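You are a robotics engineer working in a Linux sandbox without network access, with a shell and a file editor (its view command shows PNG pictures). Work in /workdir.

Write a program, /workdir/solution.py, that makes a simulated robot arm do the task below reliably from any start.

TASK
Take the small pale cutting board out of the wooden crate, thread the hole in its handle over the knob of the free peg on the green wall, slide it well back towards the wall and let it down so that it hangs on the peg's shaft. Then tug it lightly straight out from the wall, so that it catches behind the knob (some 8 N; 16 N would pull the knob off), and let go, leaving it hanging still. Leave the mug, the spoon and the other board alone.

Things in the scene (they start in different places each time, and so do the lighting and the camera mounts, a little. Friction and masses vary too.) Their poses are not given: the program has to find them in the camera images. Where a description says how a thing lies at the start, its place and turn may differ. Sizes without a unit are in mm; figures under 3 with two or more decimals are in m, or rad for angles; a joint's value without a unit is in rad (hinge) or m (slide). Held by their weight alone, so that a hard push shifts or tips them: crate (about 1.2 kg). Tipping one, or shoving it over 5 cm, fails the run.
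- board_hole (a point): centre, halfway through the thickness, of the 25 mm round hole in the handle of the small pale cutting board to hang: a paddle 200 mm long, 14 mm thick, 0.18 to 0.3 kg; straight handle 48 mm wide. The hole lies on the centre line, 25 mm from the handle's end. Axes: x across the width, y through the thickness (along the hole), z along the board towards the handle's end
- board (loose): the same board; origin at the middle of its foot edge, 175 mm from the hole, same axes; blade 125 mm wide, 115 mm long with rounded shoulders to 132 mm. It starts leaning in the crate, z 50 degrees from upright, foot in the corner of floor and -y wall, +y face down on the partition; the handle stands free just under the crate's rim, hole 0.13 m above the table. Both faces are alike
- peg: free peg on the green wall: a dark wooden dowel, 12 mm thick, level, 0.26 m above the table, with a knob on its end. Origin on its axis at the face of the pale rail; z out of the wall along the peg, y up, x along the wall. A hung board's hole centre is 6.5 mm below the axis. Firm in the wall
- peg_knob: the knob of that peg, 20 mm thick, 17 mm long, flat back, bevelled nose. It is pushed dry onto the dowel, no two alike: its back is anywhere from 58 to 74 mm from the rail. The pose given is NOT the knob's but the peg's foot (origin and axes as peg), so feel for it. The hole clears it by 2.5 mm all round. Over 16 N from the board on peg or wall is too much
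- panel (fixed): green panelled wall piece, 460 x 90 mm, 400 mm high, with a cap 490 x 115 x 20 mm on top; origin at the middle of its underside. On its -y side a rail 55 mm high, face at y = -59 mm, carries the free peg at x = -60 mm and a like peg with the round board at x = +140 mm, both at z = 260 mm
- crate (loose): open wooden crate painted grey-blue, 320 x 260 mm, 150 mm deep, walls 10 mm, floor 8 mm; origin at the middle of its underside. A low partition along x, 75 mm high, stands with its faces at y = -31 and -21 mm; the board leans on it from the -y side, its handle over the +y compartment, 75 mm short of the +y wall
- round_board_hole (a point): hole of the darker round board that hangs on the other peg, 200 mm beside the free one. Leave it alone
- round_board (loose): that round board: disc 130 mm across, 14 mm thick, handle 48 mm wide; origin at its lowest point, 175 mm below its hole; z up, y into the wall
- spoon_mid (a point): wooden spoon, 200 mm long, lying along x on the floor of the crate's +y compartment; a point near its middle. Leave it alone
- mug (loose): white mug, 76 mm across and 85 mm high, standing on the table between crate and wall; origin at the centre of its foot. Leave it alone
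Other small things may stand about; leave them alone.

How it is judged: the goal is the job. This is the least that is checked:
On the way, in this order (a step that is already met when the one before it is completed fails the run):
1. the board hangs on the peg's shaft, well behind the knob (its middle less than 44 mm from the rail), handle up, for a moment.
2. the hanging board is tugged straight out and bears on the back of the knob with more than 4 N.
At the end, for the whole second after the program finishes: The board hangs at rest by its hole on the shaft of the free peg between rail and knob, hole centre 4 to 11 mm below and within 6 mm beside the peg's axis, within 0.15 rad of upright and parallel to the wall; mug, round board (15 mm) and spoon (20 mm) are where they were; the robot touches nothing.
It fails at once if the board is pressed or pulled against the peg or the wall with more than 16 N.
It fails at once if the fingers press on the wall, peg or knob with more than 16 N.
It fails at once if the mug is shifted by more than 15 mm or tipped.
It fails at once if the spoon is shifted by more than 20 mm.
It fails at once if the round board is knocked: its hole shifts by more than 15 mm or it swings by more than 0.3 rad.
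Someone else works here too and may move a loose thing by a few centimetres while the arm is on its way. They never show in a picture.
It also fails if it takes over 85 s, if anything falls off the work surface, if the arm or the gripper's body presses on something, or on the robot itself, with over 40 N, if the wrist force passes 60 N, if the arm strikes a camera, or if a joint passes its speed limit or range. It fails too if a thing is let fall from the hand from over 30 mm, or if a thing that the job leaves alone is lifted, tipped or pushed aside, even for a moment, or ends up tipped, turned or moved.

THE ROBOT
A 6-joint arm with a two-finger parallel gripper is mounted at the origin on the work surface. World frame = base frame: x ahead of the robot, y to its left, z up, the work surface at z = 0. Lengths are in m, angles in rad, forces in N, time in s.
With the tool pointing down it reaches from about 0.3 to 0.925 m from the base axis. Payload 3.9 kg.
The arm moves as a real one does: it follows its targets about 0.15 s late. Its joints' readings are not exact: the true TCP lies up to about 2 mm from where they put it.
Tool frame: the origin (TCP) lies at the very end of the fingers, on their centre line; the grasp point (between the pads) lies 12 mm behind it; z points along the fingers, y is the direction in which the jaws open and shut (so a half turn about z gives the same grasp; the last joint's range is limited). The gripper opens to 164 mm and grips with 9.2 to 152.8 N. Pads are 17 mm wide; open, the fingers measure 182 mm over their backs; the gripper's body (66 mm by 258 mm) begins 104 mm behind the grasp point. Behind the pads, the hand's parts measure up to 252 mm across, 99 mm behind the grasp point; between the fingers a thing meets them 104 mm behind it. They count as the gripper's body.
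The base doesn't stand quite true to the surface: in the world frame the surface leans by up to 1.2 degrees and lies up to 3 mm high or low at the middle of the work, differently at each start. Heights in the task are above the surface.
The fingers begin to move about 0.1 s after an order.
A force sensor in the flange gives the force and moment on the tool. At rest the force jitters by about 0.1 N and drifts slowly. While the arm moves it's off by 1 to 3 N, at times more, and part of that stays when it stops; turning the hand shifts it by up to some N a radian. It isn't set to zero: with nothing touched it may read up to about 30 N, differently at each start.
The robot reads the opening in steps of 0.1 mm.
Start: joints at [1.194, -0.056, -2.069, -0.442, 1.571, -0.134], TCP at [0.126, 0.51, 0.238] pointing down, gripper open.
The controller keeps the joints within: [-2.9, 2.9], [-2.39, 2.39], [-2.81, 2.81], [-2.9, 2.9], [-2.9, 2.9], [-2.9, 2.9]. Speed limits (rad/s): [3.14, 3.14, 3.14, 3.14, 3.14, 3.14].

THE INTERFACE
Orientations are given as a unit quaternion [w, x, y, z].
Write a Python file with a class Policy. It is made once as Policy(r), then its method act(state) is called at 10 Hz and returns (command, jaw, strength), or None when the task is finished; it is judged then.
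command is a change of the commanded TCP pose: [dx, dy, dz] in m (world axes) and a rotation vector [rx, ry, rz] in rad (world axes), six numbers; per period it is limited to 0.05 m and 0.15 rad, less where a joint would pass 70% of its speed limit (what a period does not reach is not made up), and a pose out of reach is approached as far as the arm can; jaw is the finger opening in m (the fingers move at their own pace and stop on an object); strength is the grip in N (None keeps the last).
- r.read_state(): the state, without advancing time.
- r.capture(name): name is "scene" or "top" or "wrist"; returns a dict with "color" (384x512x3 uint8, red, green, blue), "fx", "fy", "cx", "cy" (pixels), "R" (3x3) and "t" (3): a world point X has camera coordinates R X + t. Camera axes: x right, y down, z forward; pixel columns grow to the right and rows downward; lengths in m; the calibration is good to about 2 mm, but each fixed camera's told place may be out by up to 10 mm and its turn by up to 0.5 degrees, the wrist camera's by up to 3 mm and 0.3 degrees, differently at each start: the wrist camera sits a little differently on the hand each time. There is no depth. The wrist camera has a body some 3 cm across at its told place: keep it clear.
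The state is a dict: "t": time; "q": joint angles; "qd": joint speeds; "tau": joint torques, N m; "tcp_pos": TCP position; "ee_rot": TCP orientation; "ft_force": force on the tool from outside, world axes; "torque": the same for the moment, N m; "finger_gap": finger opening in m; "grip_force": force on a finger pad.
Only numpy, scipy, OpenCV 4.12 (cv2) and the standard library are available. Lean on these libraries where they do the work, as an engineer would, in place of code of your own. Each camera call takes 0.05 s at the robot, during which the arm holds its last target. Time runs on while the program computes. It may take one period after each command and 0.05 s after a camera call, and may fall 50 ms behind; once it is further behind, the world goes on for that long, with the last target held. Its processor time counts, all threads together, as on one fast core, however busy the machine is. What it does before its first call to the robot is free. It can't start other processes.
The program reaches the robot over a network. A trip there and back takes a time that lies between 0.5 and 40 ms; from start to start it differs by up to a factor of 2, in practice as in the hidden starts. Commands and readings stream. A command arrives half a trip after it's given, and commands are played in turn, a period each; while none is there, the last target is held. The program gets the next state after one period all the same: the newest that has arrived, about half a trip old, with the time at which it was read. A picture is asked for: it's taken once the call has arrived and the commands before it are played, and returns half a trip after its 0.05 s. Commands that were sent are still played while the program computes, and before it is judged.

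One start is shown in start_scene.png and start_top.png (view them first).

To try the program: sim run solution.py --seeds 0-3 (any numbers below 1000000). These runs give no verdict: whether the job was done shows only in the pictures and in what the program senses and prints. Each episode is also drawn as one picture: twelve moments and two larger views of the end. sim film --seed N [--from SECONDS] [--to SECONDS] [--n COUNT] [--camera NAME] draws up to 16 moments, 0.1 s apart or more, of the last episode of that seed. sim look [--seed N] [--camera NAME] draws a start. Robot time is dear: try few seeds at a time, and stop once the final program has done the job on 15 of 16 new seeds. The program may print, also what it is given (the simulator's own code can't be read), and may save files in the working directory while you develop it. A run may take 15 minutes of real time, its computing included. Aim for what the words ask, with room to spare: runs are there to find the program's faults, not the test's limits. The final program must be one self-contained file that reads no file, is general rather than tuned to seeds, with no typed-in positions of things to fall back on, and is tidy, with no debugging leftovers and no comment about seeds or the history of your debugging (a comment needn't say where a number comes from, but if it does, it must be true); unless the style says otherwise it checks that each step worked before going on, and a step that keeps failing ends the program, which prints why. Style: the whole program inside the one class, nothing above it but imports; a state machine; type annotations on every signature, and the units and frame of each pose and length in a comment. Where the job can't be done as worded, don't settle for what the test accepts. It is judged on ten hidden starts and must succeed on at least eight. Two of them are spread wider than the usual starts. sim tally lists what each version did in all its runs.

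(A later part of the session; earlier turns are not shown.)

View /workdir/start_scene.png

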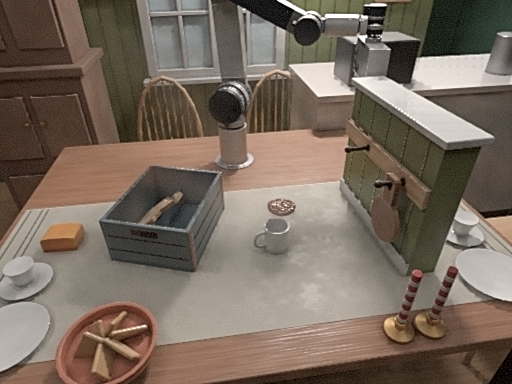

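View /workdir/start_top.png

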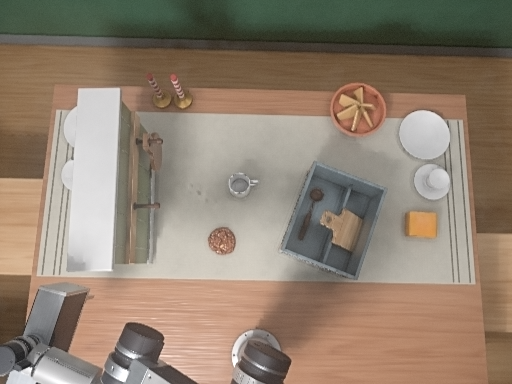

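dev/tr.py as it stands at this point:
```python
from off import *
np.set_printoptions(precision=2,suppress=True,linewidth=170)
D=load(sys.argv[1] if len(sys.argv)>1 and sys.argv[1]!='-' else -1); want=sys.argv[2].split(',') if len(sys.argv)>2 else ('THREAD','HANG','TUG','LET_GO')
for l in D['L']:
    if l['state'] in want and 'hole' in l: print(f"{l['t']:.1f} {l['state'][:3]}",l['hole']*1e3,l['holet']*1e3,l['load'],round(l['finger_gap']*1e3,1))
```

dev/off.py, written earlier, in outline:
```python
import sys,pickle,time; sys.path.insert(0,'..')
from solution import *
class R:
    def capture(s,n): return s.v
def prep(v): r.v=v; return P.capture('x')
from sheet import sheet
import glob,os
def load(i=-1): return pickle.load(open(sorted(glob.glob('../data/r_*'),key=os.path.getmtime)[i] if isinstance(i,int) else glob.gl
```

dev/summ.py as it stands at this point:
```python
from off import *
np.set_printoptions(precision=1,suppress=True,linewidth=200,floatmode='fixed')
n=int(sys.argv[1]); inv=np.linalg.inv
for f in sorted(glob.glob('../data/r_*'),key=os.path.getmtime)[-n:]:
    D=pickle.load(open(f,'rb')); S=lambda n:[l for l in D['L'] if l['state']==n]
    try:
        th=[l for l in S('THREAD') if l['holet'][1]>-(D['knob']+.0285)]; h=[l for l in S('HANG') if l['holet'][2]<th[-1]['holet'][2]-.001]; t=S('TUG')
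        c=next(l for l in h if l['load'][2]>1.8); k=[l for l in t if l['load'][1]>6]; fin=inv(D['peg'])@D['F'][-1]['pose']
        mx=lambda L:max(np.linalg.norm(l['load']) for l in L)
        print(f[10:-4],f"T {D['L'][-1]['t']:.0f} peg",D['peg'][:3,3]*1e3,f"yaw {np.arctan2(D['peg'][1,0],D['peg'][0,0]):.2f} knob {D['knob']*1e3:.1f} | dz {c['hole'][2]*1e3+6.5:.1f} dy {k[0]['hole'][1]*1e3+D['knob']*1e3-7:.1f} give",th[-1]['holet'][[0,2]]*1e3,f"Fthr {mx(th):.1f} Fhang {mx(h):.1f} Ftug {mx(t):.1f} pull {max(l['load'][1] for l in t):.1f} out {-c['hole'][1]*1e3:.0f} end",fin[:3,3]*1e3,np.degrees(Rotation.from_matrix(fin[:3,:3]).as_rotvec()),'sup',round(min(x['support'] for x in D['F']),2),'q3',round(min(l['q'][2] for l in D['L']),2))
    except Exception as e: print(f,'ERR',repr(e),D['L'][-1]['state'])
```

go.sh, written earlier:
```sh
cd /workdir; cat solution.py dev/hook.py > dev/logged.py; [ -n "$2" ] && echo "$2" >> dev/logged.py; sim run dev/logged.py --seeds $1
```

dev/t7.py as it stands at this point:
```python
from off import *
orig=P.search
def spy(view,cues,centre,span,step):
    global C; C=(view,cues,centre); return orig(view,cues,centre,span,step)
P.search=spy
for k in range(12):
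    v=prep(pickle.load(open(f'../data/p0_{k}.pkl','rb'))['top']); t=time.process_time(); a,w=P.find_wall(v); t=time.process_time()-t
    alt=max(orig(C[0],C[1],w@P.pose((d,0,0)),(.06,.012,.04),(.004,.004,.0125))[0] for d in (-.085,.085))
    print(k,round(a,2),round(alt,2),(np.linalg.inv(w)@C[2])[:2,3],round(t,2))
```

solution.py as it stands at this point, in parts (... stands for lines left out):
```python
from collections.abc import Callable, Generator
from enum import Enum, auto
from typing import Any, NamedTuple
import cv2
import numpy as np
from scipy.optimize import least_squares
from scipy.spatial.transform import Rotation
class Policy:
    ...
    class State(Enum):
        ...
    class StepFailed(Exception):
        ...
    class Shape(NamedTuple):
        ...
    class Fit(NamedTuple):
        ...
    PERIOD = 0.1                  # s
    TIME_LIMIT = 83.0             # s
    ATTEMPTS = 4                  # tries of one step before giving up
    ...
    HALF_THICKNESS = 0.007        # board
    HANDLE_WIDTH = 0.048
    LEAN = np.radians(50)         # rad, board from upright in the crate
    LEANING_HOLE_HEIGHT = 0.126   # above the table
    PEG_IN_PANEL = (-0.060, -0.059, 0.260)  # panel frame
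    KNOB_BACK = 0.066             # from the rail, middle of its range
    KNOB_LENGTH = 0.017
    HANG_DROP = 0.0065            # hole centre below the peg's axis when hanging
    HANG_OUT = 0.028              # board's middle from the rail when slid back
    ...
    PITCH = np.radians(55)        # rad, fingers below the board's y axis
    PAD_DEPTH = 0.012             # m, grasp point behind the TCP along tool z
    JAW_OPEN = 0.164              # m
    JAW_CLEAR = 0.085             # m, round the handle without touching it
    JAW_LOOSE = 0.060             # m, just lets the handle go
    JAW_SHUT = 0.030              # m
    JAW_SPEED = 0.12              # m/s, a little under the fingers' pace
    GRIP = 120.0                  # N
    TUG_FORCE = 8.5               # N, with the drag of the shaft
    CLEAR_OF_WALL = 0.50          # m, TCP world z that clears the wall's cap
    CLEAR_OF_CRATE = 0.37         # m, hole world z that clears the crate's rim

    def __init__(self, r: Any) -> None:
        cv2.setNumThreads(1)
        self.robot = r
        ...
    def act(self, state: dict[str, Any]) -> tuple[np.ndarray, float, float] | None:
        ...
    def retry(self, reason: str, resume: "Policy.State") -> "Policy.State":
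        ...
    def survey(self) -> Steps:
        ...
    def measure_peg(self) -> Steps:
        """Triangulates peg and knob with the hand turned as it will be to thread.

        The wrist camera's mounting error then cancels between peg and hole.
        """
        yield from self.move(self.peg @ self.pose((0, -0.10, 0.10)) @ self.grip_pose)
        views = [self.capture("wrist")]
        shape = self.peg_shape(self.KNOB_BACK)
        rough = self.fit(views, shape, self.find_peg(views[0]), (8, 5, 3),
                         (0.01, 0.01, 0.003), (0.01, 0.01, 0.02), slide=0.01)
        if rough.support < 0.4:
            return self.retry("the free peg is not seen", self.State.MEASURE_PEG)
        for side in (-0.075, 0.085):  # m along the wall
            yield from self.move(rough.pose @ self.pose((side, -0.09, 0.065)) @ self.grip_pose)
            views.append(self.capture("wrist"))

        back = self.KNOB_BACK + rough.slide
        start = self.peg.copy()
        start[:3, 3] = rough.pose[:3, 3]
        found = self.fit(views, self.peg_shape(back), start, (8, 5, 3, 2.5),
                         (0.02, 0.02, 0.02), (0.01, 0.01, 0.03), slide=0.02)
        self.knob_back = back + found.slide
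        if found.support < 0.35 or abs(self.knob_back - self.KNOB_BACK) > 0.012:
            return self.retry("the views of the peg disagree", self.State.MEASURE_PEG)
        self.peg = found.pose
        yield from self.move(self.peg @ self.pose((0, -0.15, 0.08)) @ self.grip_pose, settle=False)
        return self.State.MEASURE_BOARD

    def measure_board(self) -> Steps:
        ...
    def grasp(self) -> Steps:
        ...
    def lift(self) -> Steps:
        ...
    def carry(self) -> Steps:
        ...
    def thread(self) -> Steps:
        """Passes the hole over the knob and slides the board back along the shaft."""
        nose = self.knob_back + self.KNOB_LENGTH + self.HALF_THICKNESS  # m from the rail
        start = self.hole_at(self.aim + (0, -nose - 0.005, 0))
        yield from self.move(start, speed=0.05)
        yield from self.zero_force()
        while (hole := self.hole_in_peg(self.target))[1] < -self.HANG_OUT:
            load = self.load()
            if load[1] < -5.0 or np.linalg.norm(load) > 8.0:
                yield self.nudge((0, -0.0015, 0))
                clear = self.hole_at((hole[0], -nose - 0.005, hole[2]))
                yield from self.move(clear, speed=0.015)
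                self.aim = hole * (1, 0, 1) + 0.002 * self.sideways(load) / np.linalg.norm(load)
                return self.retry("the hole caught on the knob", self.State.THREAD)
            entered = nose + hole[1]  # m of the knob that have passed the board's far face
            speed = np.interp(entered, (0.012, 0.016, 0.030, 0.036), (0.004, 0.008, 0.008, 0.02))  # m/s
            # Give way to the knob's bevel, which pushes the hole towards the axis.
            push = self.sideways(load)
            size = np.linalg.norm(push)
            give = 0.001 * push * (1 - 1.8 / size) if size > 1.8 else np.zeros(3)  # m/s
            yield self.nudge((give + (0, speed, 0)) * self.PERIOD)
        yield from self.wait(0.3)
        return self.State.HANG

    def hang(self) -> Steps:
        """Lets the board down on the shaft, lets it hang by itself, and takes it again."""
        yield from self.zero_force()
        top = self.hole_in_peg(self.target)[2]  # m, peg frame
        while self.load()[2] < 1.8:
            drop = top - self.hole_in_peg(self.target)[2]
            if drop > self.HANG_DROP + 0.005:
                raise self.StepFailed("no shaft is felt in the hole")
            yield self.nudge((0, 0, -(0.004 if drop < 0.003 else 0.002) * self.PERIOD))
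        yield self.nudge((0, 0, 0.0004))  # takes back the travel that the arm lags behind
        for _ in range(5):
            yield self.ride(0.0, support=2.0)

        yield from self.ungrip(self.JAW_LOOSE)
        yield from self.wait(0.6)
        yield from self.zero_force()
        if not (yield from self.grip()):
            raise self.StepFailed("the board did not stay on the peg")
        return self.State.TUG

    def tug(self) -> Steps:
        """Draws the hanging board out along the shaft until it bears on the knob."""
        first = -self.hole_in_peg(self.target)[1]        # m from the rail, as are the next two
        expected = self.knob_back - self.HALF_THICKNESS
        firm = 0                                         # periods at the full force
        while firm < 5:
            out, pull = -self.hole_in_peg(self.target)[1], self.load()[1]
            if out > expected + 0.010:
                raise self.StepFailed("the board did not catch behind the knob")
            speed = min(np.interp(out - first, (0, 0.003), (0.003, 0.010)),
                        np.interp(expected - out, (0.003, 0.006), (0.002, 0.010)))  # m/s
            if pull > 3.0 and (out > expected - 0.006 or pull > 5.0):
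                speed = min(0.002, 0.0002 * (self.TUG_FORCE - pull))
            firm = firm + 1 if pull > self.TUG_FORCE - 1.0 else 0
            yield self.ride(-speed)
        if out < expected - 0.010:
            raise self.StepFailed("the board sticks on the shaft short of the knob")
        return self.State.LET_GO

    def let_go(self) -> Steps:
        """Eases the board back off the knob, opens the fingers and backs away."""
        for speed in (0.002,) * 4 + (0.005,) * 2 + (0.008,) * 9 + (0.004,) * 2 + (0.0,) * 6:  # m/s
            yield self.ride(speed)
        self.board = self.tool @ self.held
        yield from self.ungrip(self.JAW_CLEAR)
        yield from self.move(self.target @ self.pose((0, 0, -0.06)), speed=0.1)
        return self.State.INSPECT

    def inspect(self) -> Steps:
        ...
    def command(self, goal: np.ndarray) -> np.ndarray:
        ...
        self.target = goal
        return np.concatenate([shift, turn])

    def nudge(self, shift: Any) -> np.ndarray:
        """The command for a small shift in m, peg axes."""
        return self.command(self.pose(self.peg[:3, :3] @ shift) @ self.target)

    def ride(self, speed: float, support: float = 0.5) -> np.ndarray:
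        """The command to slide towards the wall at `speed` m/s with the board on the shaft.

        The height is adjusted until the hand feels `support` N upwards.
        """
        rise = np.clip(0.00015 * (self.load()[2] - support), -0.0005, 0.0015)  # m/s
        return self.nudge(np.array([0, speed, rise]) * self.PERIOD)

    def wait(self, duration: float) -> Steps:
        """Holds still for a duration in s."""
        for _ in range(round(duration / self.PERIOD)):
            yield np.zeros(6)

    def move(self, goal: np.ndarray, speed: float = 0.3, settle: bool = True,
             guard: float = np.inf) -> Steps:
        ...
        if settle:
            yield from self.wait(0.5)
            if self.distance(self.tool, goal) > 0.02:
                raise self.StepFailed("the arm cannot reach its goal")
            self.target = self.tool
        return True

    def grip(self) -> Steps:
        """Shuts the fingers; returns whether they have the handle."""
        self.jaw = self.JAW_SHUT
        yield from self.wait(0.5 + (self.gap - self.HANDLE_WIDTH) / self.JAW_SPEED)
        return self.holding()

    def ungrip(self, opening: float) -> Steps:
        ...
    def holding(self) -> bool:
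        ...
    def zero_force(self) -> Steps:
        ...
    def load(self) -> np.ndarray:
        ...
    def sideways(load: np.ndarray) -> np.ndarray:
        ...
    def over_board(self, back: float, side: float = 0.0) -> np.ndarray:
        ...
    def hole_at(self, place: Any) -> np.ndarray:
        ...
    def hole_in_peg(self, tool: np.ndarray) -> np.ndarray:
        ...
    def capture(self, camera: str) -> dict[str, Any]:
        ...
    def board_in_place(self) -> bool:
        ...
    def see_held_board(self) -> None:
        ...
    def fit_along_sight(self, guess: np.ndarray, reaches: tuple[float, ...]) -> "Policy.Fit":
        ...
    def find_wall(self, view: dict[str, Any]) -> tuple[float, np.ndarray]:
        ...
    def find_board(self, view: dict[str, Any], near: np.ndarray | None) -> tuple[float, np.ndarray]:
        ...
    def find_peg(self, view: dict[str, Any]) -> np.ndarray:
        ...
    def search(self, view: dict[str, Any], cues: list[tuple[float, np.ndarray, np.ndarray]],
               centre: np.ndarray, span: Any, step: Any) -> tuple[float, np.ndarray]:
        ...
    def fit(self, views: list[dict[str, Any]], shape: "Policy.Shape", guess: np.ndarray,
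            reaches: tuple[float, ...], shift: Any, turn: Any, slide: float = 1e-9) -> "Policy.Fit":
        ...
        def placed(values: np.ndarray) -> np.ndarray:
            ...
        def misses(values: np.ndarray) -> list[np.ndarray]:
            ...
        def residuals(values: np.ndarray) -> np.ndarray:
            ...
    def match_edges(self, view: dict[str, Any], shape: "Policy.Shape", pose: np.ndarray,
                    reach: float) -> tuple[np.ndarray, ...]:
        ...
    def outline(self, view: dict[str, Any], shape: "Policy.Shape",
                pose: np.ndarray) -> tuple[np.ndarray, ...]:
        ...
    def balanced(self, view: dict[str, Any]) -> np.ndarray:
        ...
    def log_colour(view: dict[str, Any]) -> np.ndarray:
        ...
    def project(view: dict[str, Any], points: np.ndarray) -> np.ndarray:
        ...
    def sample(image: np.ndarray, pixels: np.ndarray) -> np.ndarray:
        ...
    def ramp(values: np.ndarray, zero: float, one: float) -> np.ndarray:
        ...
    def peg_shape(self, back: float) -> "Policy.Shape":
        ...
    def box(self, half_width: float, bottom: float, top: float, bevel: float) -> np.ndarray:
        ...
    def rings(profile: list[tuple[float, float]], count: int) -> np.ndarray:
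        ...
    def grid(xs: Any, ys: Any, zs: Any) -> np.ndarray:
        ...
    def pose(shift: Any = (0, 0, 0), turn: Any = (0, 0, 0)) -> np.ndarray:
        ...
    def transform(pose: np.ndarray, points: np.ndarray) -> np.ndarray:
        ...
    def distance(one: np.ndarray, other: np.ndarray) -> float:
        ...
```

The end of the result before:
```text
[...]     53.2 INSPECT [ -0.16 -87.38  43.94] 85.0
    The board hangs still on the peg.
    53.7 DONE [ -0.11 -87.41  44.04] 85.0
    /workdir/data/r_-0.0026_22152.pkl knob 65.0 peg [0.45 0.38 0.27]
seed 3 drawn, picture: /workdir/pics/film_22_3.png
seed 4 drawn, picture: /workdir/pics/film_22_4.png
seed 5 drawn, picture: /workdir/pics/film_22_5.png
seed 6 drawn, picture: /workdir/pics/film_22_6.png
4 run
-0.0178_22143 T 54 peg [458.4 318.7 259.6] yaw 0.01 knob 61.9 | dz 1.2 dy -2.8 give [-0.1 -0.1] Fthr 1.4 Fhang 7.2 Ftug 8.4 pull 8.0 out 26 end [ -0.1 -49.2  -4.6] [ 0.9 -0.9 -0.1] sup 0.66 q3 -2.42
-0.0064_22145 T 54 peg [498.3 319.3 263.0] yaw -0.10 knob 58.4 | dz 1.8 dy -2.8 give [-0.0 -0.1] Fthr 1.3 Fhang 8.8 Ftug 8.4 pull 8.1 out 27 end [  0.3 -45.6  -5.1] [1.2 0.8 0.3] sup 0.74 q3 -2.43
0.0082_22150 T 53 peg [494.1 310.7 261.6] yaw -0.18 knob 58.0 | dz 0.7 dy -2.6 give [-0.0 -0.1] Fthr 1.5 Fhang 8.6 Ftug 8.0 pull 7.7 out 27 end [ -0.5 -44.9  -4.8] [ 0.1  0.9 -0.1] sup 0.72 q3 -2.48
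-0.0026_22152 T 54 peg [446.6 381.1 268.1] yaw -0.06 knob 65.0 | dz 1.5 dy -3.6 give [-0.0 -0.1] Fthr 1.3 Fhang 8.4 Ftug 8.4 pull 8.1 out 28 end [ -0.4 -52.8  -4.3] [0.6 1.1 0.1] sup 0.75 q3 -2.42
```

```bash
cd /workdir/dev; python3 tr.py 22150 HANG,TUG,LET_GO | awk 'NR>14 && NR<72 || NR>=72 && NR%2==0' | cut -c1-110
```

```text
37.1 HAN [ -0.   -26.74  -3.56] [ -0.04 -26.74  -4.1 ] [ 0.91  0.19 -0.17] 47.3
37.2 HAN [ -0.01 -26.75  -3.78] [ -0.04 -26.74  -4.3 ] [ 0.85  0.35 -0.37] 47.3
37.3 HAN [ -0.02 -26.75  -3.99] [ -0.04 -26.74  -4.5 ] [0.35 0.15 0.  ] 47.3
37.4 HAN [ -0.02 -26.75  -4.19] [ -0.04 -26.74  -4.7 ] [ 0.81  0.48 -0.21] 47.3
37.5 HAN [ -0.03 -26.75  -4.39] [ -0.04 -26.74  -4.9 ] [ 0.84  0.24 -0.24] 47.3
37.6 HAN [ -0.03 -26.75  -4.6 ] [ -0.04 -26.74  -5.1 ] [ 0.52  0.6  -0.46] 47.3
37.7 HAN [ -0.03 -26.75  -4.8 ] [ -0.04 -26.74  -5.3 ] [ 0.67  0.59 -0.19] 47.3
37.8 HAN [ -0.03 -26.75  -5.  ] [ -0.04 -26.74  -5.5 ] [ 0.65  0.39 -0.27] 47.3
37.9 HAN [ -0.03 -26.75  -5.2 ] [ -0.04 -26.74  -5.7 ] [ 0.53  0.04 -0.58] 47.3
38.0 HAN [ -0.03 -26.75  -5.4 ] [ -0.04 -26.74  -5.9 ] [ 0.57 -0.04 -0.41] 47.3
38.1 HAN [ -0.03 -26.75  -5.6 ] [ -0.04 -26.74  -6.1 ] [0.65 0.16 0.02] 47.3
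38.2 HAN [ -0.02 -26.74  -5.78] [ -0.04 -26.74  -6.3 ] [ 0.55 -0.16  0.6 ] 47.3
38.3 HAN [  0.07 -26.7   -5.81] [ -0.04 -26.74  -6.5 ] [ 0.17 -0.53  1.67] 47.3
38.4 HAN [  0.16 -26.67  -5.84] [ -0.04 -26.74  -6.1 ] [-0.12 -0.6   2.99] 47.3
38.5 HAN [  0.22 -26.62  -5.87] [ -0.04 -26.74  -6.05] [-0.26 -1.04  4.75] 47.3
38.6 HAN [  0.22 -26.62  -5.87] [ -0.04 -26.74  -6.02] [-0.22 -1.08  4.61] 47.3
38.7 HAN [  0.22 -26.62  -5.87] [ -0.04 -26.74  -5.98] [-0.05 -1.17  4.64] 47.3
38.8 HAN [  0.19 -26.62  -5.91] [ -0.04 -26.74  -5.91] [ 1.14 -1.33  6.29] 47.3
38.9 HAN [  0.16 -26.61  -5.93] [ -0.04 -26.74  -5.83] [ 2.6  -1.13  7.69] 47.3
39.0 HAN [  0.1  -26.59  -5.94] [ -0.04 -26.74  -5.83] [ 2.64 -1.15  8.08] 47.3
39.1 HAN [  0.02 -26.57  -5.93] [ -0.04 -26.74  -5.83] [ 3.42 -0.43  7.73] 47.3
39.2 HAN [ -0.33 -26.68  -6.42] [ -0.04 -26.74  -5.83] [ 0.59 -0.17  2.65] 53.3
39.3 HAN [ -0.38 -26.7   -6.49] [ -0.04 -26.74  -5.83] [ 0.64 -0.2   2.94] 59.2
39.4 HAN [ -0.36 -26.72  -6.46] [ -0.04 -26.74  -5.83] [ 0.67 -0.07  3.15] 59.9
39.5 HAN [ -0.34 -26.76  -6.37] [ -0.04 -26.74  -5.83] [ 0.7  -0.12  3.05] 60.0
39.6 HAN [ -0.33 -26.78  -6.3 ] [ -0.04 -26.74  -5.83] [0.65 0.07 2.64] 60.0
39.7 HAN [ -0.32 -26.8   -6.26] [ -0.04 -26.74  -5.83] [0.79 0.1  3.11] 60.0
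39.8 HAN [ -0.32 -26.81  -6.23] [ -0.04 -26.74  -5.83] [0.47 0.05 2.94] 60.0
39.9 HAN [ -0.31 -26.81  -6.22] [ -0.04 -26.74  -5.83] [0.75 0.22 2.89] 60.0
40.0 HAN [ -0.32 -26.81  -6.21] [ -0.04 -26.74  -5.83] [0.45 0.32 2.83] 60.0
40.1 HAN [ -0.28 -26.81  -6.18] [ -0.04 -26.74  -5.83] [0.51 0.06 2.93] 60.0
40.2 HAN [ -0.19 -26.78  -6.06] [ -0.04 -26.74  -5.83] [0.5  0.13 3.09] 60.0
40.3 HAN [ -0.15 -26.77  -6.02] [ -0.04 -26.74  -5.83] [-0.01 -0.01 -0.13] 60.0
40.4 HAN [ -0.13 -26.77  -5.99] [ -0.04 -26.74  -5.83] [ 0.25  0.23 -0.36] 60.0
40.5 HAN [ -0.12 -26.76  -5.98] [ -0.04 -26.74  -5.83] [ 0.26 -0.1  -0.04] 54.0
40.6 HAN [ -0.08 -26.78  -5.97] [ -0.04 -26.74  -5.83] [ 0.7  -0.19  0.16] 47.3
40.7 HAN [ -0.08 -26.78  -5.96] [ -0.04 -26.74  -5.83] [ 0.6  -0.08  0.18] 47.3
40.8 HAN [ -0.08 -26.78  -5.96] [ -0.04 -26.74  -5.83] [ 0.63 -0.09  0.18] 47.3
40.9 TUG [ -0.08 -26.78  -5.96] [ -0.04 -27.04  -5.83] [ 0.78 -0.13  0.19] 47.3
41.0 TUG [ -0.08 -26.78  -5.96] [ -0.04 -27.41  -5.84] [ 0.43 -0.13  0.06] 47.3
41.1 TUG [ -0.14 -26.81  -5.94] [ -0.04 -27.87  -5.86] [ 0.66 -0.16 -0.88] 47.3
41.2 TUG [ -0.28 -26.87  -5.92] [ -0.04 -28.43  -5.89] [-0.01  0.25 -1.67] 47.3
41.3 TUG [ -0.21 -27.24  -5.88] [ -0.04 -29.12  -5.94] [-0.    0.25 -2.88] 47.3
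41.4 TUG [  0.07 -27.84  -5.73] [ -0.04 -29.98  -5.99] [ 0.14 -0.05 -2.91] 47.3
41.5 TUG [  0.23 -28.64  -5.75] [ -0.04 -30.98  -6.04] [ 0.39  0.04 -3.28] 47.3
41.6 TUG [  0.22 -29.52  -5.88] [ -0.04 -31.98  -6.09] [ 0.3   0.2  -2.54] 47.3
41.7 TUG [  0.16 -30.38  -5.89] [ -0.04 -32.98  -6.13] [ 0.36  0.28 -2.27] 47.3
41.8 TUG [  0.12 -31.31  -5.9 ] [ -0.04 -33.98  -6.16] [ 0.89  0.16 -1.9 ] 47.3
41.9 TUG [  0.09 -32.26  -5.91] [ -0.04 -34.98  -6.19] [ 0.62  0.16 -1.11] 47.3
42.0 TUG [  0.08 -33.23  -5.91] [ -0.04 -35.98  -6.2 ] [ 0.09  0.56 -0.21] 47.3
42.1 TUG [  0.06 -34.2   -5.91] [ -0.04 -36.98  -6.21] [-0.28  1.01 -0.24] 47.3
42.2 TUG [  0.05 -35.18  -5.93] [ -0.04 -37.98  -6.21] [0.01 0.76 0.68] 47.3
42.3 TUG [  0.05 -36.16  -5.92] [ -0.04 -38.98  -6.2 ] [-0.    1.18  0.94] 47.3
42.4 TUG [  0.05 -37.16  -5.93] [ -0.04 -39.98  -6.19] [0.03 1.37 1.33] 47.3
42.5 TUG [  0.04 -38.16  -5.93] [ -0.04 -40.98  -6.17] [0.25 1.4  1.62] 47.3
42.6 TUG [  0.04 -39.16  -5.93] [ -0.04 -41.98  -6.15] [0.13 1.1  1.95] 47.3
42.7 TUG [  0.03 -40.17  -5.93] [ -0.04 -42.98  -6.12] [0.45 1.55 2.5 ] 47.3
42.8 TUG [  0.03 -41.18  -5.94] [ -0.04 -43.98  -6.09] [0.9  1.53 2.24] 47.3
43.0 TUG [  0.02 -43.21  -5.93] [ -0.04 -45.98  -6.03] [0.47 2.   2.29] 47.3
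43.2 TUG [  0.   -45.23  -5.93] [ -0.04 -47.26  -5.98] [0.38 1.96 2.28] 47.3
43.4 TUG [ -0.   -46.81  -5.93] [ -0.04 -47.95  -5.92] [-0.08  2.    2.59] 47.3
43.6 TUG [ -0.02 -47.7   -5.92] [ -0.04 -48.36  -5.85] [0.51 2.13 2.88] 47.3
43.8 TUG [ -0.04 -48.22  -5.92] [ -0.04 -48.76  -5.78] [0.33 2.09 2.49] 47.3
44.0 TUG [ -0.06 -48.67  -5.91] [ -0.04 -49.16  -5.73] [0.52 2.11 2.03] 47.3
44.2 TUG [ -0.07 -49.09  -5.9 ] [ -0.04 -49.56  -5.7 ] [0.48 1.86 1.66] 47.3
44.4 TUG [ -0.07 -49.51  -5.89] [ -0.04 -49.96  -5.67] [0.07 2.22 1.09] 47.3
44.6 TUG [ -0.08 -49.93  -5.88] [ -0.04 -50.36  -5.65] [0.18 1.95 1.36] 47.3
44.8 TUG [ -0.08 -50.33  -5.87] [ -0.04 -50.76  -5.64] [0.11 1.73 0.59] 47.3
45.0 TUG [ -0.08 -50.73  -5.86] [ -0.04 -51.16  -5.65] [-0.21  1.75  0.11] 47.3
45.2 TUG [ -0.07 -51.12  -5.85] [ -0.04 -51.56  -5.67] [-0.43  1.31 -0.39] 47.3
45.4 TUG [ -0.07 -51.51  -5.84] [ -0.04 -51.96  -5.7 ] [ 0.01  0.9  -0.53] 47.3
45.6 TUG [ -0.06 -51.89  -5.83] [ -0.04 -52.36  -5.73] [-0.17  1.08 -0.58] 47.3
45.8 TUG [ -0.05 -52.27  -5.83] [ -0.04 -52.76  -5.77] [-0.16  0.73 -0.67] 47.3
46.0 TUG [ -0.04 -52.65  -5.83] [ -0.04 -53.16  -5.81] [-0.39  0.95 -0.74] 47.3
46.2 TUG [ -0.03 -53.03  -5.82] [ -0.04 -53.56  -5.85] [-0.83  0.88 -0.73] 47.3
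46.4 TUG [ -0.03 -53.4   -5.83] [ -0.04 -53.96  -5.88] [-0.49  0.9  -0.47] 47.3
46.6 TUG [ -0.16 -53.55  -5.79] [ -0.04 -54.24  -5.95] [ 0.49  4.56 -2.2 ] 47.3
46.8 TUG [ -0.34 -53.58  -5.77] [ -0.04 -54.32  -6.04] [ 0.94  6.9  -2.63] 47.3
47.0 TUG [ -0.37 -53.59  -5.77] [ -0.04 -54.36  -6.13] [ 1.09  7.33 -2.25] 47.3
47.2 TUG [ -0.4  -53.59  -5.78] [ -0.04 -54.41  -6.21] [ 1.39  7.34 -2.08] 47.3
47.4 TUG [ -0.41 -53.59  -5.78] [ -0.04 -54.45  -6.28] [ 1.77  7.53 -1.76] 47.3
47.6 TUG [ -0.43 -53.59  -5.79] [ -0.04 -54.49  -6.34] [ 1.38  7.54 -1.43] 47.3
47.8 TUG [ -0.44 -53.6   -5.8 ] [ -0.04 -54.52  -6.39] [ 1.52  7.72 -1.22] 47.3
48.0 TUG [ -0.46 -53.59  -5.81] [ -0.04 -54.56  -6.44] [ 1.33  7.72 -0.83] 47.3
48.2 LET [ -0.47 -53.59  -5.81] [ -0.04 -54.16  -6.48] [ 1.45  7.74 -0.92] 47.3
48.4 LET [ -0.45 -53.59  -5.79] [ -0.04 -53.76  -6.55] [ 0.98  7.77 -2.07] 47.3
48.6 LET [ -0.37 -53.56  -5.78] [ -0.04 -52.76  -6.63] [-0.8   6.13 -1.47] 47.3
48.8 LET [  0.15 -53.34  -5.92] [ -0.04 -51.16  -6.56] [-1.81 -0.95  4.67] 47.3
49.0 LET [  0.29 -52.09  -5.98] [ -0.04 -49.56  -6.36] [ 0.52 -2.59  7.56] 47.3
49.2 LET [  0.23 -50.58  -5.98] [ -0.04 -47.96  -6.16] [ 0.5  -2.63  6.82] 47.3
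49.4 LET [  0.14 -49.04  -5.97] [ -0.04 -46.36  -5.98] [ 0.72 -2.26  6.66] 47.3
49.6 LET [  0.05 -47.49  -5.96] [ -0.04 -45.16  -5.82] [ 1.17 -2.01  5.43] 47.3
49.8 LET [ -0.02 -46.    -5.96] [ -0.04 -44.76  -5.68] [ 0.78 -1.95  5.01] 47.3
50.0 LET [ -0.09 -45.07  -5.94] [ -0.04 -44.76  -5.57] [ 0.7  -1.83  4.  ] 47.3
50.2 LET [ -0.12 -44.9   -5.91] [ -0.04 -44.76  -5.5 ] [ 0.52 -1.48  2.24] 47.3
50.4 LET [ -0.13 -44.85  -5.89] [ -0.04 -44.76  -5.49] [ 0.3  -1.05  0.29] 47.3
50.6 LET [ -0.11 -44.82  -5.84] [ -0.04 -44.76  -5.49] [ 0.22 -0.16  0.19] 53.3
50.8 LET [ -0.06 -44.81  -5.78] [ -0.04 -44.76  -5.49] [ 0.25 -0.11 -0.01] 80.9
51.0 LET [ -0.05 -44.8   -5.77] [ -0.05 -45.6   -4.29] [ 0.46 -0.15 -0.06] 85.0
51.2 LET [ -0.41 -44.93  -5.31] [ -0.11 -51.83   4.66] [ 0.44  0.63 -0.76] 85.0
51.4 LET [ -0.38 -49.35   1.25] [ -0.2  -61.9   19.12] [ 0.24  0.68 -0.51] 85.0
51.6 LET [ -0.22 -58.31  14.19] [ -0.3  -71.98  33.59] [ 0.68  0.54 -0.04] 85.0
51.8 LET [ -0.24 -68.46  28.91] [ -0.36 -78.21  42.54] [ 0.43 -0.42  0.64] 85.0
52.0 LET [ -0.32 -76.06  39.91] [ -0.36 -79.05  43.74] [0.18 0.12 0.17] 85.0
52.2 LET [ -0.38 -78.74  43.39] [ -0.36 -79.05  43.74] [ 0.49  0.4  -0.08] 85.0
52.4 LET [ -0.42 -79.01  43.56] [ -0.36 -79.05  43.74] [ 0.29  0.38 -0.15] 85.0
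```

```bash
cd /workdir; python3 - <<'E'
s=open('solution.py').read()
a=s.index('    def hang(self)'); b=s.index('    def tug(self)')
s=s[:a]+'''    def hang(self) -> Steps:
        """Lets the board down on the shaft, lets it hang by itself, and takes it again."""
        yield from self.zero_force()
        yield from self.move(self.pose(-0.0035 * self.peg[:3, 2]) @ self.target, speed=0.007, settle=False)
        yield from self.set_down()
        yield from self.ungrip(self.JAW_LOOSE)
        yield from self.wait(0.8)
        yield from self.zero_force()
        if not (yield from self.grip()):
            raise self.StepFailed("the board did not stay on the peg")
        return self.State.TUG

'''+s[b:]
s=s.replace("            yield self.ride(-speed)\n","""            # The height is kept such that the shaft bears the board and a little more.
            rise = np.clip(0.00015 * (load[2] - 0.5), -0.0005, 0.0015)  # m/s
            yield self.nudge(np.array([0, -speed, rise]) * self.PERIOD)
""")
s=s.replace("            out, pull = -self.hole_in_peg(self.target)[1], self.load()[1]\n","            load = self.load()\n            out, pull = -self.hole_in_peg(self.target)[1], load[1]\n")
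s=s.replace('''        for speed in (0.002,) * 4 + (0.005,) * 2 + (0.008,) * 9 + (0.004,) * 2 + (0.0,) * 6:  # m/s
            yield self.ride(speed)
''','''        # Just clear of the shaft, because the arm jerks a little when it reverses.
        for shift in ((0, 0.001, 0.001), (0, 0.009, 0)):  # m, peg axes
            goal = self.pose(self.peg[:3, :3] @ shift) @ self.target
            yield from self.move(goal, speed=0.012, settle=False)
        yield from self.wait(0.4)
        yield from self.zero_force()
        yield from self.set_down()
''')
a=s.index('    def ride(self'); b=s.index('    def wait(self')
s=s[:a]+s[b:]
s=s.replace('''    def grip(self)''','''    def set_down(self) -> Steps:
        """Lowers the held board slowly until the shaft is felt to take its weight."""
        lowest = self.hole_in_peg(self.target)[2] - 0.008  # m, peg frame
        while self.load()[2] < 1.8:
            if self.hole_in_peg(self.target)[2] < lowest:
                raise self.StepFailed("no shaft is felt in the hole")
            yield self.nudge((0, 0, -0.0015 * self.PERIOD))

    def grip(self)''')
s=s.replace("        self.peg = found.pose\n","        self.peg = found.pose @ self.pose(self.SIGHT_BIAS)\n")
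s=s.replace("    TUG_FORCE =","""    # Where the peg is felt less where it is seen, in m, peg frame: a steady error along
    # the wrist camera's line of sight, calibrated by touching shaft and knob with the board.
    SIGHT_BIAS = (0.0, -0.0028, 0.0014)
    TUG_FORCE =""")
open('solution.py','w').write(s)
E
cd dev; cat > t11.py <<'E'
from off import *
px=[(203,128),(235,154),(236,165),(224,143),(230,153),(219,163),(230,165),(208,184),(228,172),(247,173),(248,155),(256,165)]
for k,(u,w) in enumerate(px):
    v=prep(pickle.load(open(f'../data/p0_{k}.pkl','rb'))['top']); _,W=P.find_wall(v); C=-v['R'].T@v['t']; d=v['R'].T@[(u-v['cx'])/v['fx'],(w-v['cy'])/v['fy'],1]; X=C+d*(.085-C[2])/d[2]
    print(k,X[:2],P.transform(np.linalg.inv(W@P.pose(P.PEG_IN_PANEL)),X)[:2])
E
python3 t11.py; bash go.sh 7-10 "VERBOSE=False"; python3 summ.py 4
```

```text
0 [0.792 0.205] [ 0.3   -0.091]
1 [0.69  0.114] [ 0.384 -0.114]
2 [0.65  0.079] [ 0.055 -0.211]
3 [0.707 0.12 ] [ 0.246 -0.196]
4 [0.715 0.093] [ 0.262 -0.171]
5 [0.655 0.131] [ 0.173 -0.169]
6 [0.656 0.125] [ 0.223 -0.238]
7 [0.603 0.167] [ 0.171 -0.199]
8 [0.625 0.112] [ 0.223 -0.254]
9 [0.644 0.061] [ 0.211 -0.235]
10 [0.694 0.067] [ 0.183 -0.181]
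11 [0.62  0.032] [ 0.085 -0.278]
seed 7: ran (54.6 s, 0.3 s of it while the program computed)
  peaks (forces smoothed over 0.04 s; joint_speed as a share of its limit): {'wrist_N': 8.5, 'joint_speed': 0.29}
  printed:
    The board hangs still on the peg.
    /workdir/data/r_0.0012_22289.pkl knob 58.1 peg [0.47 0.39 0.27]
seed 8: ran (56.02 s, 0.39 s of it while the program computed)
  peaks (forces smoothed over 0.04 s; joint_speed as a share of its limit): {'wrist_N': 7.83, 'joint_speed': 0.28}
  printed:
    The board hangs still on the peg.
    /workdir/data/r_-0.0141_22291.pkl knob 64.3 peg [0.37 0.34 0.26]
seed 9: ran (55.62 s, 0.44 s of it while the program computed)
  peaks (forces smoothed over 0.04 s; joint_speed as a share of its limit): {'wrist_N': 8.04, 'joint_speed': 0.3}
  printed:
    The board hangs still on the peg.
    /workdir/data/r_0.0074_22294.pkl knob 72.7 peg [0.4  0.26 0.26]
seed 10: ran (56.76 s, 0.47 s of it while the program computed)
  peaks (forces smoothed over 0.04 s; joint_speed as a share of its limit): {'wrist_N': 7.81, 'joint_speed': 0.3}
  printed:
    The board hangs still on the peg.
    /workdir/data/r_0.0506_22296.pkl knob 71.6 peg [0.55 0.27 0.27]
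seed 7 drawn, picture: /workdir/pics/film_26_7.png
seed 8 drawn, picture: /workdir/pics/film_26_8.png
seed 9 drawn, picture: /workdir/pics/film_26_9.png
seed 10 drawn, picture: /workdir/pics/film_26_10.png
4 run
0.0012_22289 T 53 peg [465.6 385.4 269.9] yaw -0.12 knob 58.1 | dz -0.6 dy 0.6 give [-0.0 -0.1] Fthr 1.2 Fhang 3.1 Ftug 8.4 pull 8.1 out 27 end [ -0.1 -41.3  -6.7] [ 1.2 -0.1 -0.2] sup 0.79 q3 -2.4
-0.0141_22291 T 55 peg [371.8 338.8 264.1] yaw 0.14 knob 64.3 | dz -0.5 dy 0.5 give [-0.1 -0.1] Fthr 1.4 Fhang 4.3 Ftug 8.5 pull 8.2 out 27 end [ -0.2 -47.6  -6.6] [ 0.5  0.8 -0.1] sup 0.63 q3 -2.41
0.0074_22294 T 54 peg [401.8 257.8 262.8] yaw 0.10 knob 72.7 | dz 0.1 dy 0.6 give [-0.1 -0.1] Fthr 2.2 Fhang 3.7 Ftug 8.6 pull 8.1 out 27 end [  0.5 -55.5  -6.6] [-0.2  1.4  0.1] sup 0.74 q3 -2.47
0.0506_22296 T 55 peg [548.0 274.1 265.8] yaw -0.15 knob 71.6 | dz -0.3 dy -0.1 give [-0.1 -0.1] Fthr 1.5 Fhang 3.7 Ftug 8.2 pull 7.9 out 26 end [  0.1 -55.6  -6.3] [0.3 1.2 0.0] sup 0.81 q3 -2.44
```

```bash
cd /workdir; cat > /tmp/inj1 <<'E'
VERBOSE=False
_H=Policy
class Policy(_H):
    done=False
    def __init__(s,r):
        super().__init__(r); s.aim=np.array(AIM)
    def act(s,st):
        if s.state.name=='GRASP' and not s.done:
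            s.done=True; s.board=s.board@s.pose((0.025,0,0))
        return super().act(st)
E
bash dev/go.sh 11-11 "$(cat /tmp/inj1; echo 'AIM=[0.003,0,0.003]')"; bash dev/go.sh 12-12 "$(cat /tmp/inj1; echo 'AIM=[-0.006,0,-0.006]')"; cd dev; python3 summ.py 2; python3 tr.py - THREAD | awk 'NR>16' | head -130 | cut -c1-100
```

```bash
cd /workdir; mkdir -p data/looks; time (for s in $(seq 100 179); do f=$(sim look --seed $s --camera top | awk '{print $2}'); mv $f data/looks/$s.png; done); ls data/looks | wc -l
```

```text
seed 11: ran (60.41 s, 0.31 s of it while the program computed)
  peaks (forces smoothed over 0.04 s; joint_speed as a share of its limit): {'wrist_N': 7.56, 'joint_speed': 0.27}
  printed:
    GRASP: the board has been moved; trying again
    The board hangs still on the peg.
    /workdir/data/r_0.0209_22411.pkl knob 57.7 peg [0.5  0.29 0.26]
seed 11 drawn, picture: /workdir/pics/film_27_11.png
1 run
seed 12: ran (50.0 s, 0.3 s of it while the program computed)
  peaks (forces smoothed over 0.04 s; joint_speed as a share of its limit): {'wrist_N': 6.78, 'joint_speed': 0.26}
  printed:
    GRASP: the board has been moved; trying again
    THREAD: the hole caught on the knob; trying again
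    THREAD: the hole caught on the knob; trying again
    THREAD: the hole caught on the knob; trying again
    Stopped in THREAD: the hole caught on the knob (4 tries)
    /workdir/data/r_0.0119_22487.pkl knob 70.2 peg [0.44 0.38 0.26]
seed 12 drawn, picture: /workdir/pics/film_28_12.png
1 run
0.0209_22411 T 59 peg [497.8 292.2 258.6] yaw 0.15 knob 57.7 | dz -0.6 dy 0.8 give [2.5 1.6] Fthr 4.5 Fhang 4.9 Ftug 8.3 pull 7.8 out 26 end [  2.2 -40.6  -7.2] [0.1 1.7 0.0] sup 0.23 q3 -2.22
../data/r_0.0119_22487.pkl ERR StopIteration() THREAD
33.3 THR [ -6.25 -99.25  -6.39] [ -6.25 -99.25  -6.36] [-0.04  0.56 -2.71] 47.2
33.4 THR [ -6.25 -99.24  -6.4 ] [ -6.25 -98.85  -6.36] [ 0.08 -0.05  0.03] 47.2
33.5 THR [ -6.24 -99.24  -6.41] [ -6.25 -98.45  -6.36] [ 0.07 -0.3   0.17] 47.2
33.6 THR [ -6.14 -99.    -6.25] [ -6.25 -98.05  -6.36] [-0.05  0.05 -0.08] 47.2
33.7 THR [ -6.1  -98.61  -6.17] [ -6.25 -97.65  -6.36] [ 0.03  0.02 -0.28] 47.2
33.8 THR [ -6.09 -98.18  -6.12] [ -6.25 -97.25  -6.36] [ 0.47 -0.06 -0.06] 47.2
33.9 THR [ -6.1  -97.73  -6.08] [ -6.25 -96.85  -6.36] [ 0.68 -0.05 -0.09] 47.2
34.0 THR [ -6.1  -97.29  -6.03] [ -6.25 -96.45  -6.36] [ 0.33 -0.05  0.09] 47.2
34.1 THR [ -6.11 -96.86  -6.01] [ -6.25 -96.05  -6.36] [ 0.4 -0.1  0.3] 47.2
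34.2 THR [ -6.07 -96.54  -6.06] [ -6.25 -95.65  -6.36] [ 0.21 -0.09  0.01] 47.2
34.3 THR [ -6.05 -96.18  -6.09] [ -6.25 -95.25  -6.36] [ 0.28 -0.03  0.16] 47.2
34.4 THR [ -6.04 -95.81  -6.1 ] [ -6.25 -94.85  -6.36] [ 0.03 -0.11  0.08] 47.2
34.5 THR [ -6.04 -95.42  -6.11] [ -6.25 -94.45  -6.36] [ 0.14 -0.35  0.3 ] 47.2
34.6 THR [ -6.03 -95.03  -6.12] [ -6.25 -94.05  -6.36] [ 0.19 -0.26 -0.21] 47.2
34.7 THR [ -6.03 -94.64  -6.12] [ -6.25 -93.65  -6.36] [-0.02 -0.24 -0.07] 47.2
34.8 THR [ -6.03 -94.25  -6.13] [ -6.25 -93.25  -6.36] [ 0.9  -0.58 -0.11] 47.2
34.9 THR [ -6.02 -93.85  -6.13] [ -6.25 -92.85  -6.36] [ 0.32 -0.26  0.24] 47.2
35.0 THR [ -6.01 -93.49  -6.16] [ -6.25 -92.45  -6.36] [ 0.49 -1.3   0.32] 47.2
35.1 THR [ -5.89 -93.3   -6.24] [ -6.25 -92.05  -6.36] [ 0.2  -3.13  0.9 ] 47.2
35.2 THR [ -5.75 -93.14  -6.33] [ -6.25 -93.55  -6.36] [ 0.2  -5.71  1.31] 47.2
35.3 THR [ -5.59 -93.02  -6.39] [ -6.25 -93.92  -6.36] [ 0.34 -7.59  2.02] 47.2
35.4 THR [ -5.57 -93.1   -6.38] [ -6.25 -94.95  -6.36] [ 0.89 -4.21  1.43] 47.2
35.5 THR [ -5.8  -93.33  -6.32] [ -6.25 -96.35  -6.36] [ 1.31 -1.94  0.18] 47.2
35.6 THR [ -5.99 -93.72  -5.97] [ -6.25 -97.75  -6.36] [0.3  0.74 0.18] 47.2
35.7 THR [ -5.76 -94.9   -5.62] [ -6.25 -98.78  -6.36] [0.2  0.09 0.47] 47.2
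35.8 THR [ -5.67 -96.38  -5.53] [ -6.25 -99.16  -6.36] [ 0.48 -0.04  0.15] 47.2
35.9 THR [ -5.79 -97.75  -5.76] [ -6.25 -99.16  -6.36] [ 0.52 -0.08  0.14] 47.2
36.0 THR [ -5.87 -98.6   -5.9 ] [ -6.25 -99.16  -6.36] [-0.17  0.23  0.22] 47.2
36.1 THR [ -5.91 -98.95  -5.98] [ -6.25 -99.16  -6.36] [-0.04  0.21  0.52] 47.2
36.2 THR [ -5.95 -99.05  -6.04] [ -6.25 -99.16  -6.36] [-0.16  0.29  0.36] 47.2
36.3 THR [ -5.98 -99.08  -6.08] [ -6.25 -99.16  -6.36] [0.09 0.45 0.24] 47.2
36.4 THR [ -6.   -99.09  -6.1 ] [ -6.05 -99.1   -6.06] [0.05 0.43 0.26] 47.2
36.5 THR [ -6.01 -99.09  -6.12] [ -6.14 -99.14  -5.96] [0.14 0.61 0.3 ] 47.2
36.6 THR [ -6.06 -99.1   -6.13] [ -6.18 -99.16  -5.91] [0.1  0.43 0.37] 47.2
36.7 THR [ -6.19 -99.14  -6.13] [ -6.18 -99.16  -5.91] [0.19 0.34 0.31] 47.2
36.8 THR [ -6.31 -99.16  -6.14] [ -6.18 -99.16  -5.91] [0.16 0.46 0.23] 47.2
36.9 THR [ -6.37 -99.18  -6.14] [ -6.18 -99.16  -5.91] [0.31 0.44 0.06] 47.2
37.0 THR [ -6.38 -99.18  -6.14] [ -6.18 -99.16  -5.91] [0.51 0.41 0.38] 47.2
37.1 THR [ -6.39 -99.18  -6.14] [ -6.18 -99.16  -5.91] [0.48 0.43 0.32] 47.2
37.2 THR [ -6.39 -99.18  -6.14] [ -6.39 -99.18  -6.14] [ 0.38  0.51 -0.09] 47.2
37.3 THR [ -6.38 -99.19  -6.14] [ -6.39 -99.18  -6.14] [0.5  0.48 0.16] 47.2
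37.4 THR [ -6.35 -99.22  -6.14] [ -6.39 -99.18  -6.14] [0.1  0.22 0.09] 47.2
37.5 THR [ -6.34 -99.23  -6.14] [ -6.39 -98.78  -6.14] [-0.12  0.14  0.11] 47.2
37.6 THR [ -6.34 -99.24  -6.14] [ -6.39 -98.38  -6.14] [ 0.17 -0.15 -0.19] 47.2
37.7 THR [ -6.34 -99.24  -6.14] [ -6.39 -97.98  -6.14] [ 0.17 -0.06 -0.04] 47.2
37.8 THR [ -6.27 -99.11  -6.  ] [ -6.39 -97.58  -6.14] [ 0.08 -0.35  0.17] 47.2
37.9 THR [ -6.21 -98.62  -5.87] [ -6.39 -97.18  -6.14] [ 0.04 -0.64 -0.51] 47.2
38.0 THR [ -6.19 -98.03  -5.81] [ -6.39 -96.78  -6.14] [ 0.01 -0.43 -0.41] 47.2
38.1 THR [ -6.24 -97.46  -5.81] [ -6.39 -96.38  -6.14] [-0.14 -0.2  -0.49] 47.2
38.2 THR [ -6.25 -97.01  -5.86] [ -6.39 -95.98  -6.14] [-0.14 -0.57 -0.22] 47.2
38.3 THR [ -6.25 -96.6   -5.9 ] [ -6.39 -95.58  -6.14] [-0.61 -0.67 -0.51] 47.2
38.4 THR [ -6.24 -96.2   -5.92] [ -6.39 -95.18  -6.14] [-0.12 -0.34  0.06] 47.2
38.5 THR [ -6.24 -95.8   -5.93] [ -6.39 -94.78  -6.14] [-0.56 -0.59  0.24] 47.2
38.6 THR [ -6.23 -95.41  -5.94] [ -6.39 -94.38  -6.14] [-0.52 -0.63  0.  ] 47.2
38.7 THR [ -6.22 -95.02  -5.94] [ -6.39 -93.98  -6.14] [-0.27 -0.66 -0.12] 47.2
38.8 THR [ -6.21 -94.62  -5.94] [ -6.39 -93.58  -6.14] [-0.38 -0.58 -0.23] 47.2
38.9 THR [ -6.21 -94.23  -5.94] [ -6.39 -93.18  -6.14] [-0.39 -0.95  0.27] 47.2
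39.0 THR [ -6.21 -93.83  -5.94] [ -6.39 -92.78  -6.14] [-0.27 -0.95  0.43] 47.2
39.1 THR [ -6.18 -93.48  -5.97] [ -6.39 -92.38  -6.14] [-0.24 -1.42  0.51] 47.2
39.2 THR [ -6.06 -93.3   -6.06] [ -6.39 -91.98  -6.14] [-0.29 -3.39  1.47] 47.2
39.3 THR [ -5.92 -93.13  -6.14] [ -6.39 -93.48  -6.14] [-0.29 -6.12  1.92] 47.2
39.4 THR [ -5.76 -93.02  -6.2 ] [ -6.39 -93.86  -6.14] [ 0.54 -6.78  1.91] 47.2
39.5 THR [ -5.7  -93.1   -6.17] [ -6.39 -94.9   -6.14] [ 0.94 -3.7   1.47] 47.2
39.6 THR [ -5.97 -93.31  -6.11] [ -6.39 -96.32  -6.14] [ 0.67 -2.31  0.72] 47.2
39.7 THR [ -6.18 -93.69  -5.76] [ -6.39 -97.74  -6.14] [-0.28 -0.13  0.44] 47.2
39.8 THR [ -5.96 -94.88  -5.42] [ -6.39 -98.78  -6.14] [-0.48 -0.48  0.03] 47.2
39.9 THR [ -5.87 -96.38  -5.34] [ -6.39 -99.16  -6.14] [-0.25 -0.15 -0.08] 47.2
40.0 THR [ -5.99 -97.77  -5.57] [ -6.39 -99.16  -6.14] [-0.66 -0.17  0.25] 47.2
40.1 THR [ -6.05 -98.64  -5.7 ] [ -6.39 -99.16  -6.14] [-0.28 -0.25 -0.06] 47.2
40.2 THR [ -6.1  -98.99  -5.78] [ -6.39 -99.16  -6.14] [-0.59 -0.11  0.11] 47.2
40.3 THR [ -6.14 -99.09  -5.85] [ -6.39 -99.16  -6.14] [-0.87 -0.33  0.16] 47.2
40.4 THR [ -6.17 -99.12  -5.89] [ -6.39 -99.16  -6.14] [-0.47 -0.37  0.13] 47.2
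40.5 THR [ -6.19 -99.13  -5.91] [ -6.26 -99.14  -5.82] [-0.54 -0.48 -0.22] 47.2
40.6 THR [ -6.19 -99.13  -5.92] [ -6.4  -99.15  -5.64] [-0.56 -0.4  -0.06] 47.2
40.7 THR [ -6.26 -99.15  -5.92] [ -6.48 -99.16  -5.54] [-0.76 -0.2  -0.04] 47.2
40.8 THR [ -6.43 -99.19  -5.89] [ -6.48 -99.16  -5.54] [-0.63 -0.29  0.14] 47.2
40.9 THR [ -6.59 -99.23  -5.86] [ -6.48 -99.16  -5.54] [-0.43  0.11 -0.25] 47.2
41.0 THR [ -6.66 -99.25  -5.85] [ -6.48 -99.16  -5.54] [-0.66  0.25 -0.22] 47.2
41.1 THR [ -6.68 -99.25  -5.84] [ -6.48 -99.16  -5.54] [-0.57  0.09 -0.16] 47.2
41.2 THR [ -6.69 -99.25  -5.85] [ -6.48 -99.16  -5.54] [-0.61  0.24 -0.36] 47.2
41.3 THR [ -6.69 -99.25  -5.85] [ -6.69 -99.25  -5.85] [-0.63  0.14 -0.13] 47.2
41.4 THR [ -6.69 -99.25  -5.85] [ -6.69 -99.25  -5.85] [-0.53  0.36 -0.2 ] 47.2
41.5 THR [ -6.69 -99.25  -5.85] [ -6.69 -99.25  -5.85] [-0.77  0.02 -0.23] 47.2
41.6 THR [ -6.69 -99.25  -5.85] [ -6.69 -98.85  -5.85] [-0.09 -0.01  0.05] 47.2
41.7 THR [ -6.69 -99.25  -5.85] [ -6.69 -98.45  -5.85] [0.24 0.13 0.02] 47.2
41.8 THR [ -6.6  -99.23  -5.73] [ -6.69 -98.05  -5.85] [0.06 0.16 0.19] 47.2
41.9 THR [ -6.51 -98.98  -5.47] [ -6.69 -97.65  -5.85] [-0.09 -0.26  0.21] 47.2
42.0 THR [ -6.44 -98.47  -5.3 ] [ -6.69 -97.25  -5.85] [ 0.18 -0.11 -0.15] 47.2
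42.1 THR [ -6.48 -97.92  -5.34] [ -6.69 -96.85  -5.85] [-0.32 -0.23  0.05] 47.2
42.2 THR [ -6.53 -97.39  -5.38] [ -6.69 -96.45  -5.85] [-0.53  0.09 -0.16] 47.2
42.3 THR [ -6.55 -96.94  -5.43] [ -6.69 -96.05  -5.85] [-0.54 -0.48 -0.02] 47.2
42.4 THR [ -6.54 -96.57  -5.5 ] [ -6.69 -95.65  -5.85] [-0.25 -0.25  0.6 ] 47.2
42.5 THR [ -6.53 -96.18  -5.53] [ -6.69 -95.25  -5.85] [-0.51 -0.21  0.47] 47.2
42.6 THR [ -6.52 -95.8   -5.55] [ -6.69 -94.85  -5.85] [-0.49 -0.63  0.69] 47.2
42.7 THR [ -6.51 -95.41  -5.56] [ -6.69 -94.45  -5.85] [ 0.07 -0.71  0.46] 47.2
42.8 THR [ -6.51 -95.01  -5.56] [ -6.69 -94.05  -5.85] [-0.5  -0.71  0.28] 47.2
42.9 THR [ -6.51 -94.62  -5.57] [ -6.69 -93.65  -5.85] [-0.03 -0.84  0.07] 47.2
43.0 THR [ -6.5  -94.22  -5.56] [ -6.69 -93.25  -5.85] [ 0.21 -0.82 -0.3 ] 47.2
43.1 THR [ -6.5  -93.83  -5.57] [ -6.69 -92.85  -5.85] [ 0.16 -1.01 -0.33] 47.2
43.2 THR [ -6.47 -93.49  -5.6 ] [ -6.69 -92.45  -5.85] [ 0.2  -1.8  -0.09] 47.2
43.3 THR [ -6.35 -93.29  -5.69] [ -6.69 -92.05  -5.85] [ 0.09 -3.78  0.14] 47.2
43.4 THR [ -6.21 -93.13  -5.77] [ -6.69 -93.55  -5.85] [ 0.3  -6.6   0.89] 47.2
43.5 THR [ -6.04 -93.01  -5.83] [ -6.69 -93.93  -5.85] [ 1.5  -6.92  1.02] 47.2
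43.6 THR [ -6.  -93.1  -5.8] [ -6.69 -94.95  -5.85] [ 1.89 -4.4   0.45] 47.2
43.7 THR [ -6.27 -93.31  -5.75] [ -6.69 -96.35  -5.85] [ 1.6  -2.26  0.15] 47.2
43.8 THR [ -6.47 -93.69  -5.39] [ -6.69 -97.75  -5.85] [ 0.63 -0.31  0.06] 47.2
43.9 THR [ -6.26 -94.85  -5.04] [ -6.69 -98.78  -5.85] [ 0.49 -0.59 -0.11] 47.2
44.0 THR [ -6.16 -96.34  -4.97] [ -6.69 -99.16  -5.85] [ 0.48 -0.49 -0.11] 47.2
44.1 THR [ -6.28 -97.71  -5.2 ] [ -6.69 -99.16  -5.85] [ 0.64 -0.77 -0.38] 47.2
44.2 THR [ -6.35 -98.57  -5.33] [ -6.69 -99.16  -5.85] [ 0.67 -0.1  -0.38] 47.2
44.3 THR [ -6.39 -98.92  -5.41] [ -6.69 -99.16  -5.85] [ 0.69 -0.21 -0.35] 47.2
44.4 THR [ -6.43 -99.02  -5.48] [ -6.69 -99.16  -5.85] [ 0.58 -0.25 -0.4 ] 47.2
44.5 THR [ -6.46 -99.05  -5.51] [ -6.69 -99.16  -5.85] [ 0.6  -0.36 -0.33] 47.2
44.6 THR [ -6.47 -99.06  -5.54] [ -6.51 -99.08  -5.55] [ 0.68 -0.17  0.03] 47.2
44.7 THR [ -6.49 -99.06  -5.55] [ -6.57 -99.13  -5.57] [ 0.49 -0.09 -0.3 ] 47.2
44.8 THR [ -6.52 -99.07  -5.57] [ -6.6  -99.16  -5.58] [ 0.79 -0.21 -0.23] 47.2
44.9 THR [ -6.6  -99.09  -5.6 ] [ -6.6  -99.16  -5.58] [ 0.7  -0.35 -0.37] 47.2
45.0 THR [ -6.63 -99.15  -5.63] [ -6.6  -99.16  -5.58] [ 0.52 -0.22 -0.52] 47.2
45.1 THR [ -6.65 -99.18  -5.64] [ -6.6  -99.16  -5.58] [ 0.77 -0.17 -0.68] 47.2
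45.2 THR [ -6.66 -99.18  -5.65] [ -6.6  -99.16  -5.58] [ 0.91 -0.16 -0.54] 47.2
45.3 THR [ -6.66 -99.18  -5.65] [ -6.6  -99.16  -5.58] [ 0.65 -0.01 -0.5 ] 47.2
45.4 THR [ -6.66 -99.18  -5.65] [ -6.66 -99.18  -5.65] [ 0.7  -0.14 -0.6 ] 47.2
45.5 THR [ -6.66 -99.18  -5.65] [ -6.66 -99.18  -5.65] [ 0.84 -0.11 -0.64] 47.2
45.6 THR [ -6.66 -99.18  -5.65] [ -6.66 -99.18  -5.65] [ 0.77 -0.13 -0.46] 47.2
45.7 THR [ -6.66 -99.18  -5.65] [ -6.66 -98.78  -5.65] [ 0.2  -0.07  0.01] 47.2
45.8 THR [ -6.66 -99.18  -5.65] [ -6.66 -98.38  -5.65] [-0.15  0.01 -0.01] 47.2
45.9 THR [ -6.66 -99.18  -5.65] [ -6.66 -97.98  -5.65] [-0.01  0.04 -0.04] 47.2
46.0 THR [ -6.6  -99.04  -5.51] [ -6.66 -97.58  -5.65] [-0.21  0.03 -0.11] 47.2
46.1 THR [ -6.59 -98.58  -5.47] [ -6.66 -97.18  -5.65] [-0.21 -0.45 -0.14] 47.2
46.2 THR [ -6.71 -98.03  -5.59] [ -6.66 -96.78  -5.65] [-0.29 -0.44  0.18] 47.2
```

```text
80

real	5m40.094s
user	0m4.793s
sys	0m1.496s
```

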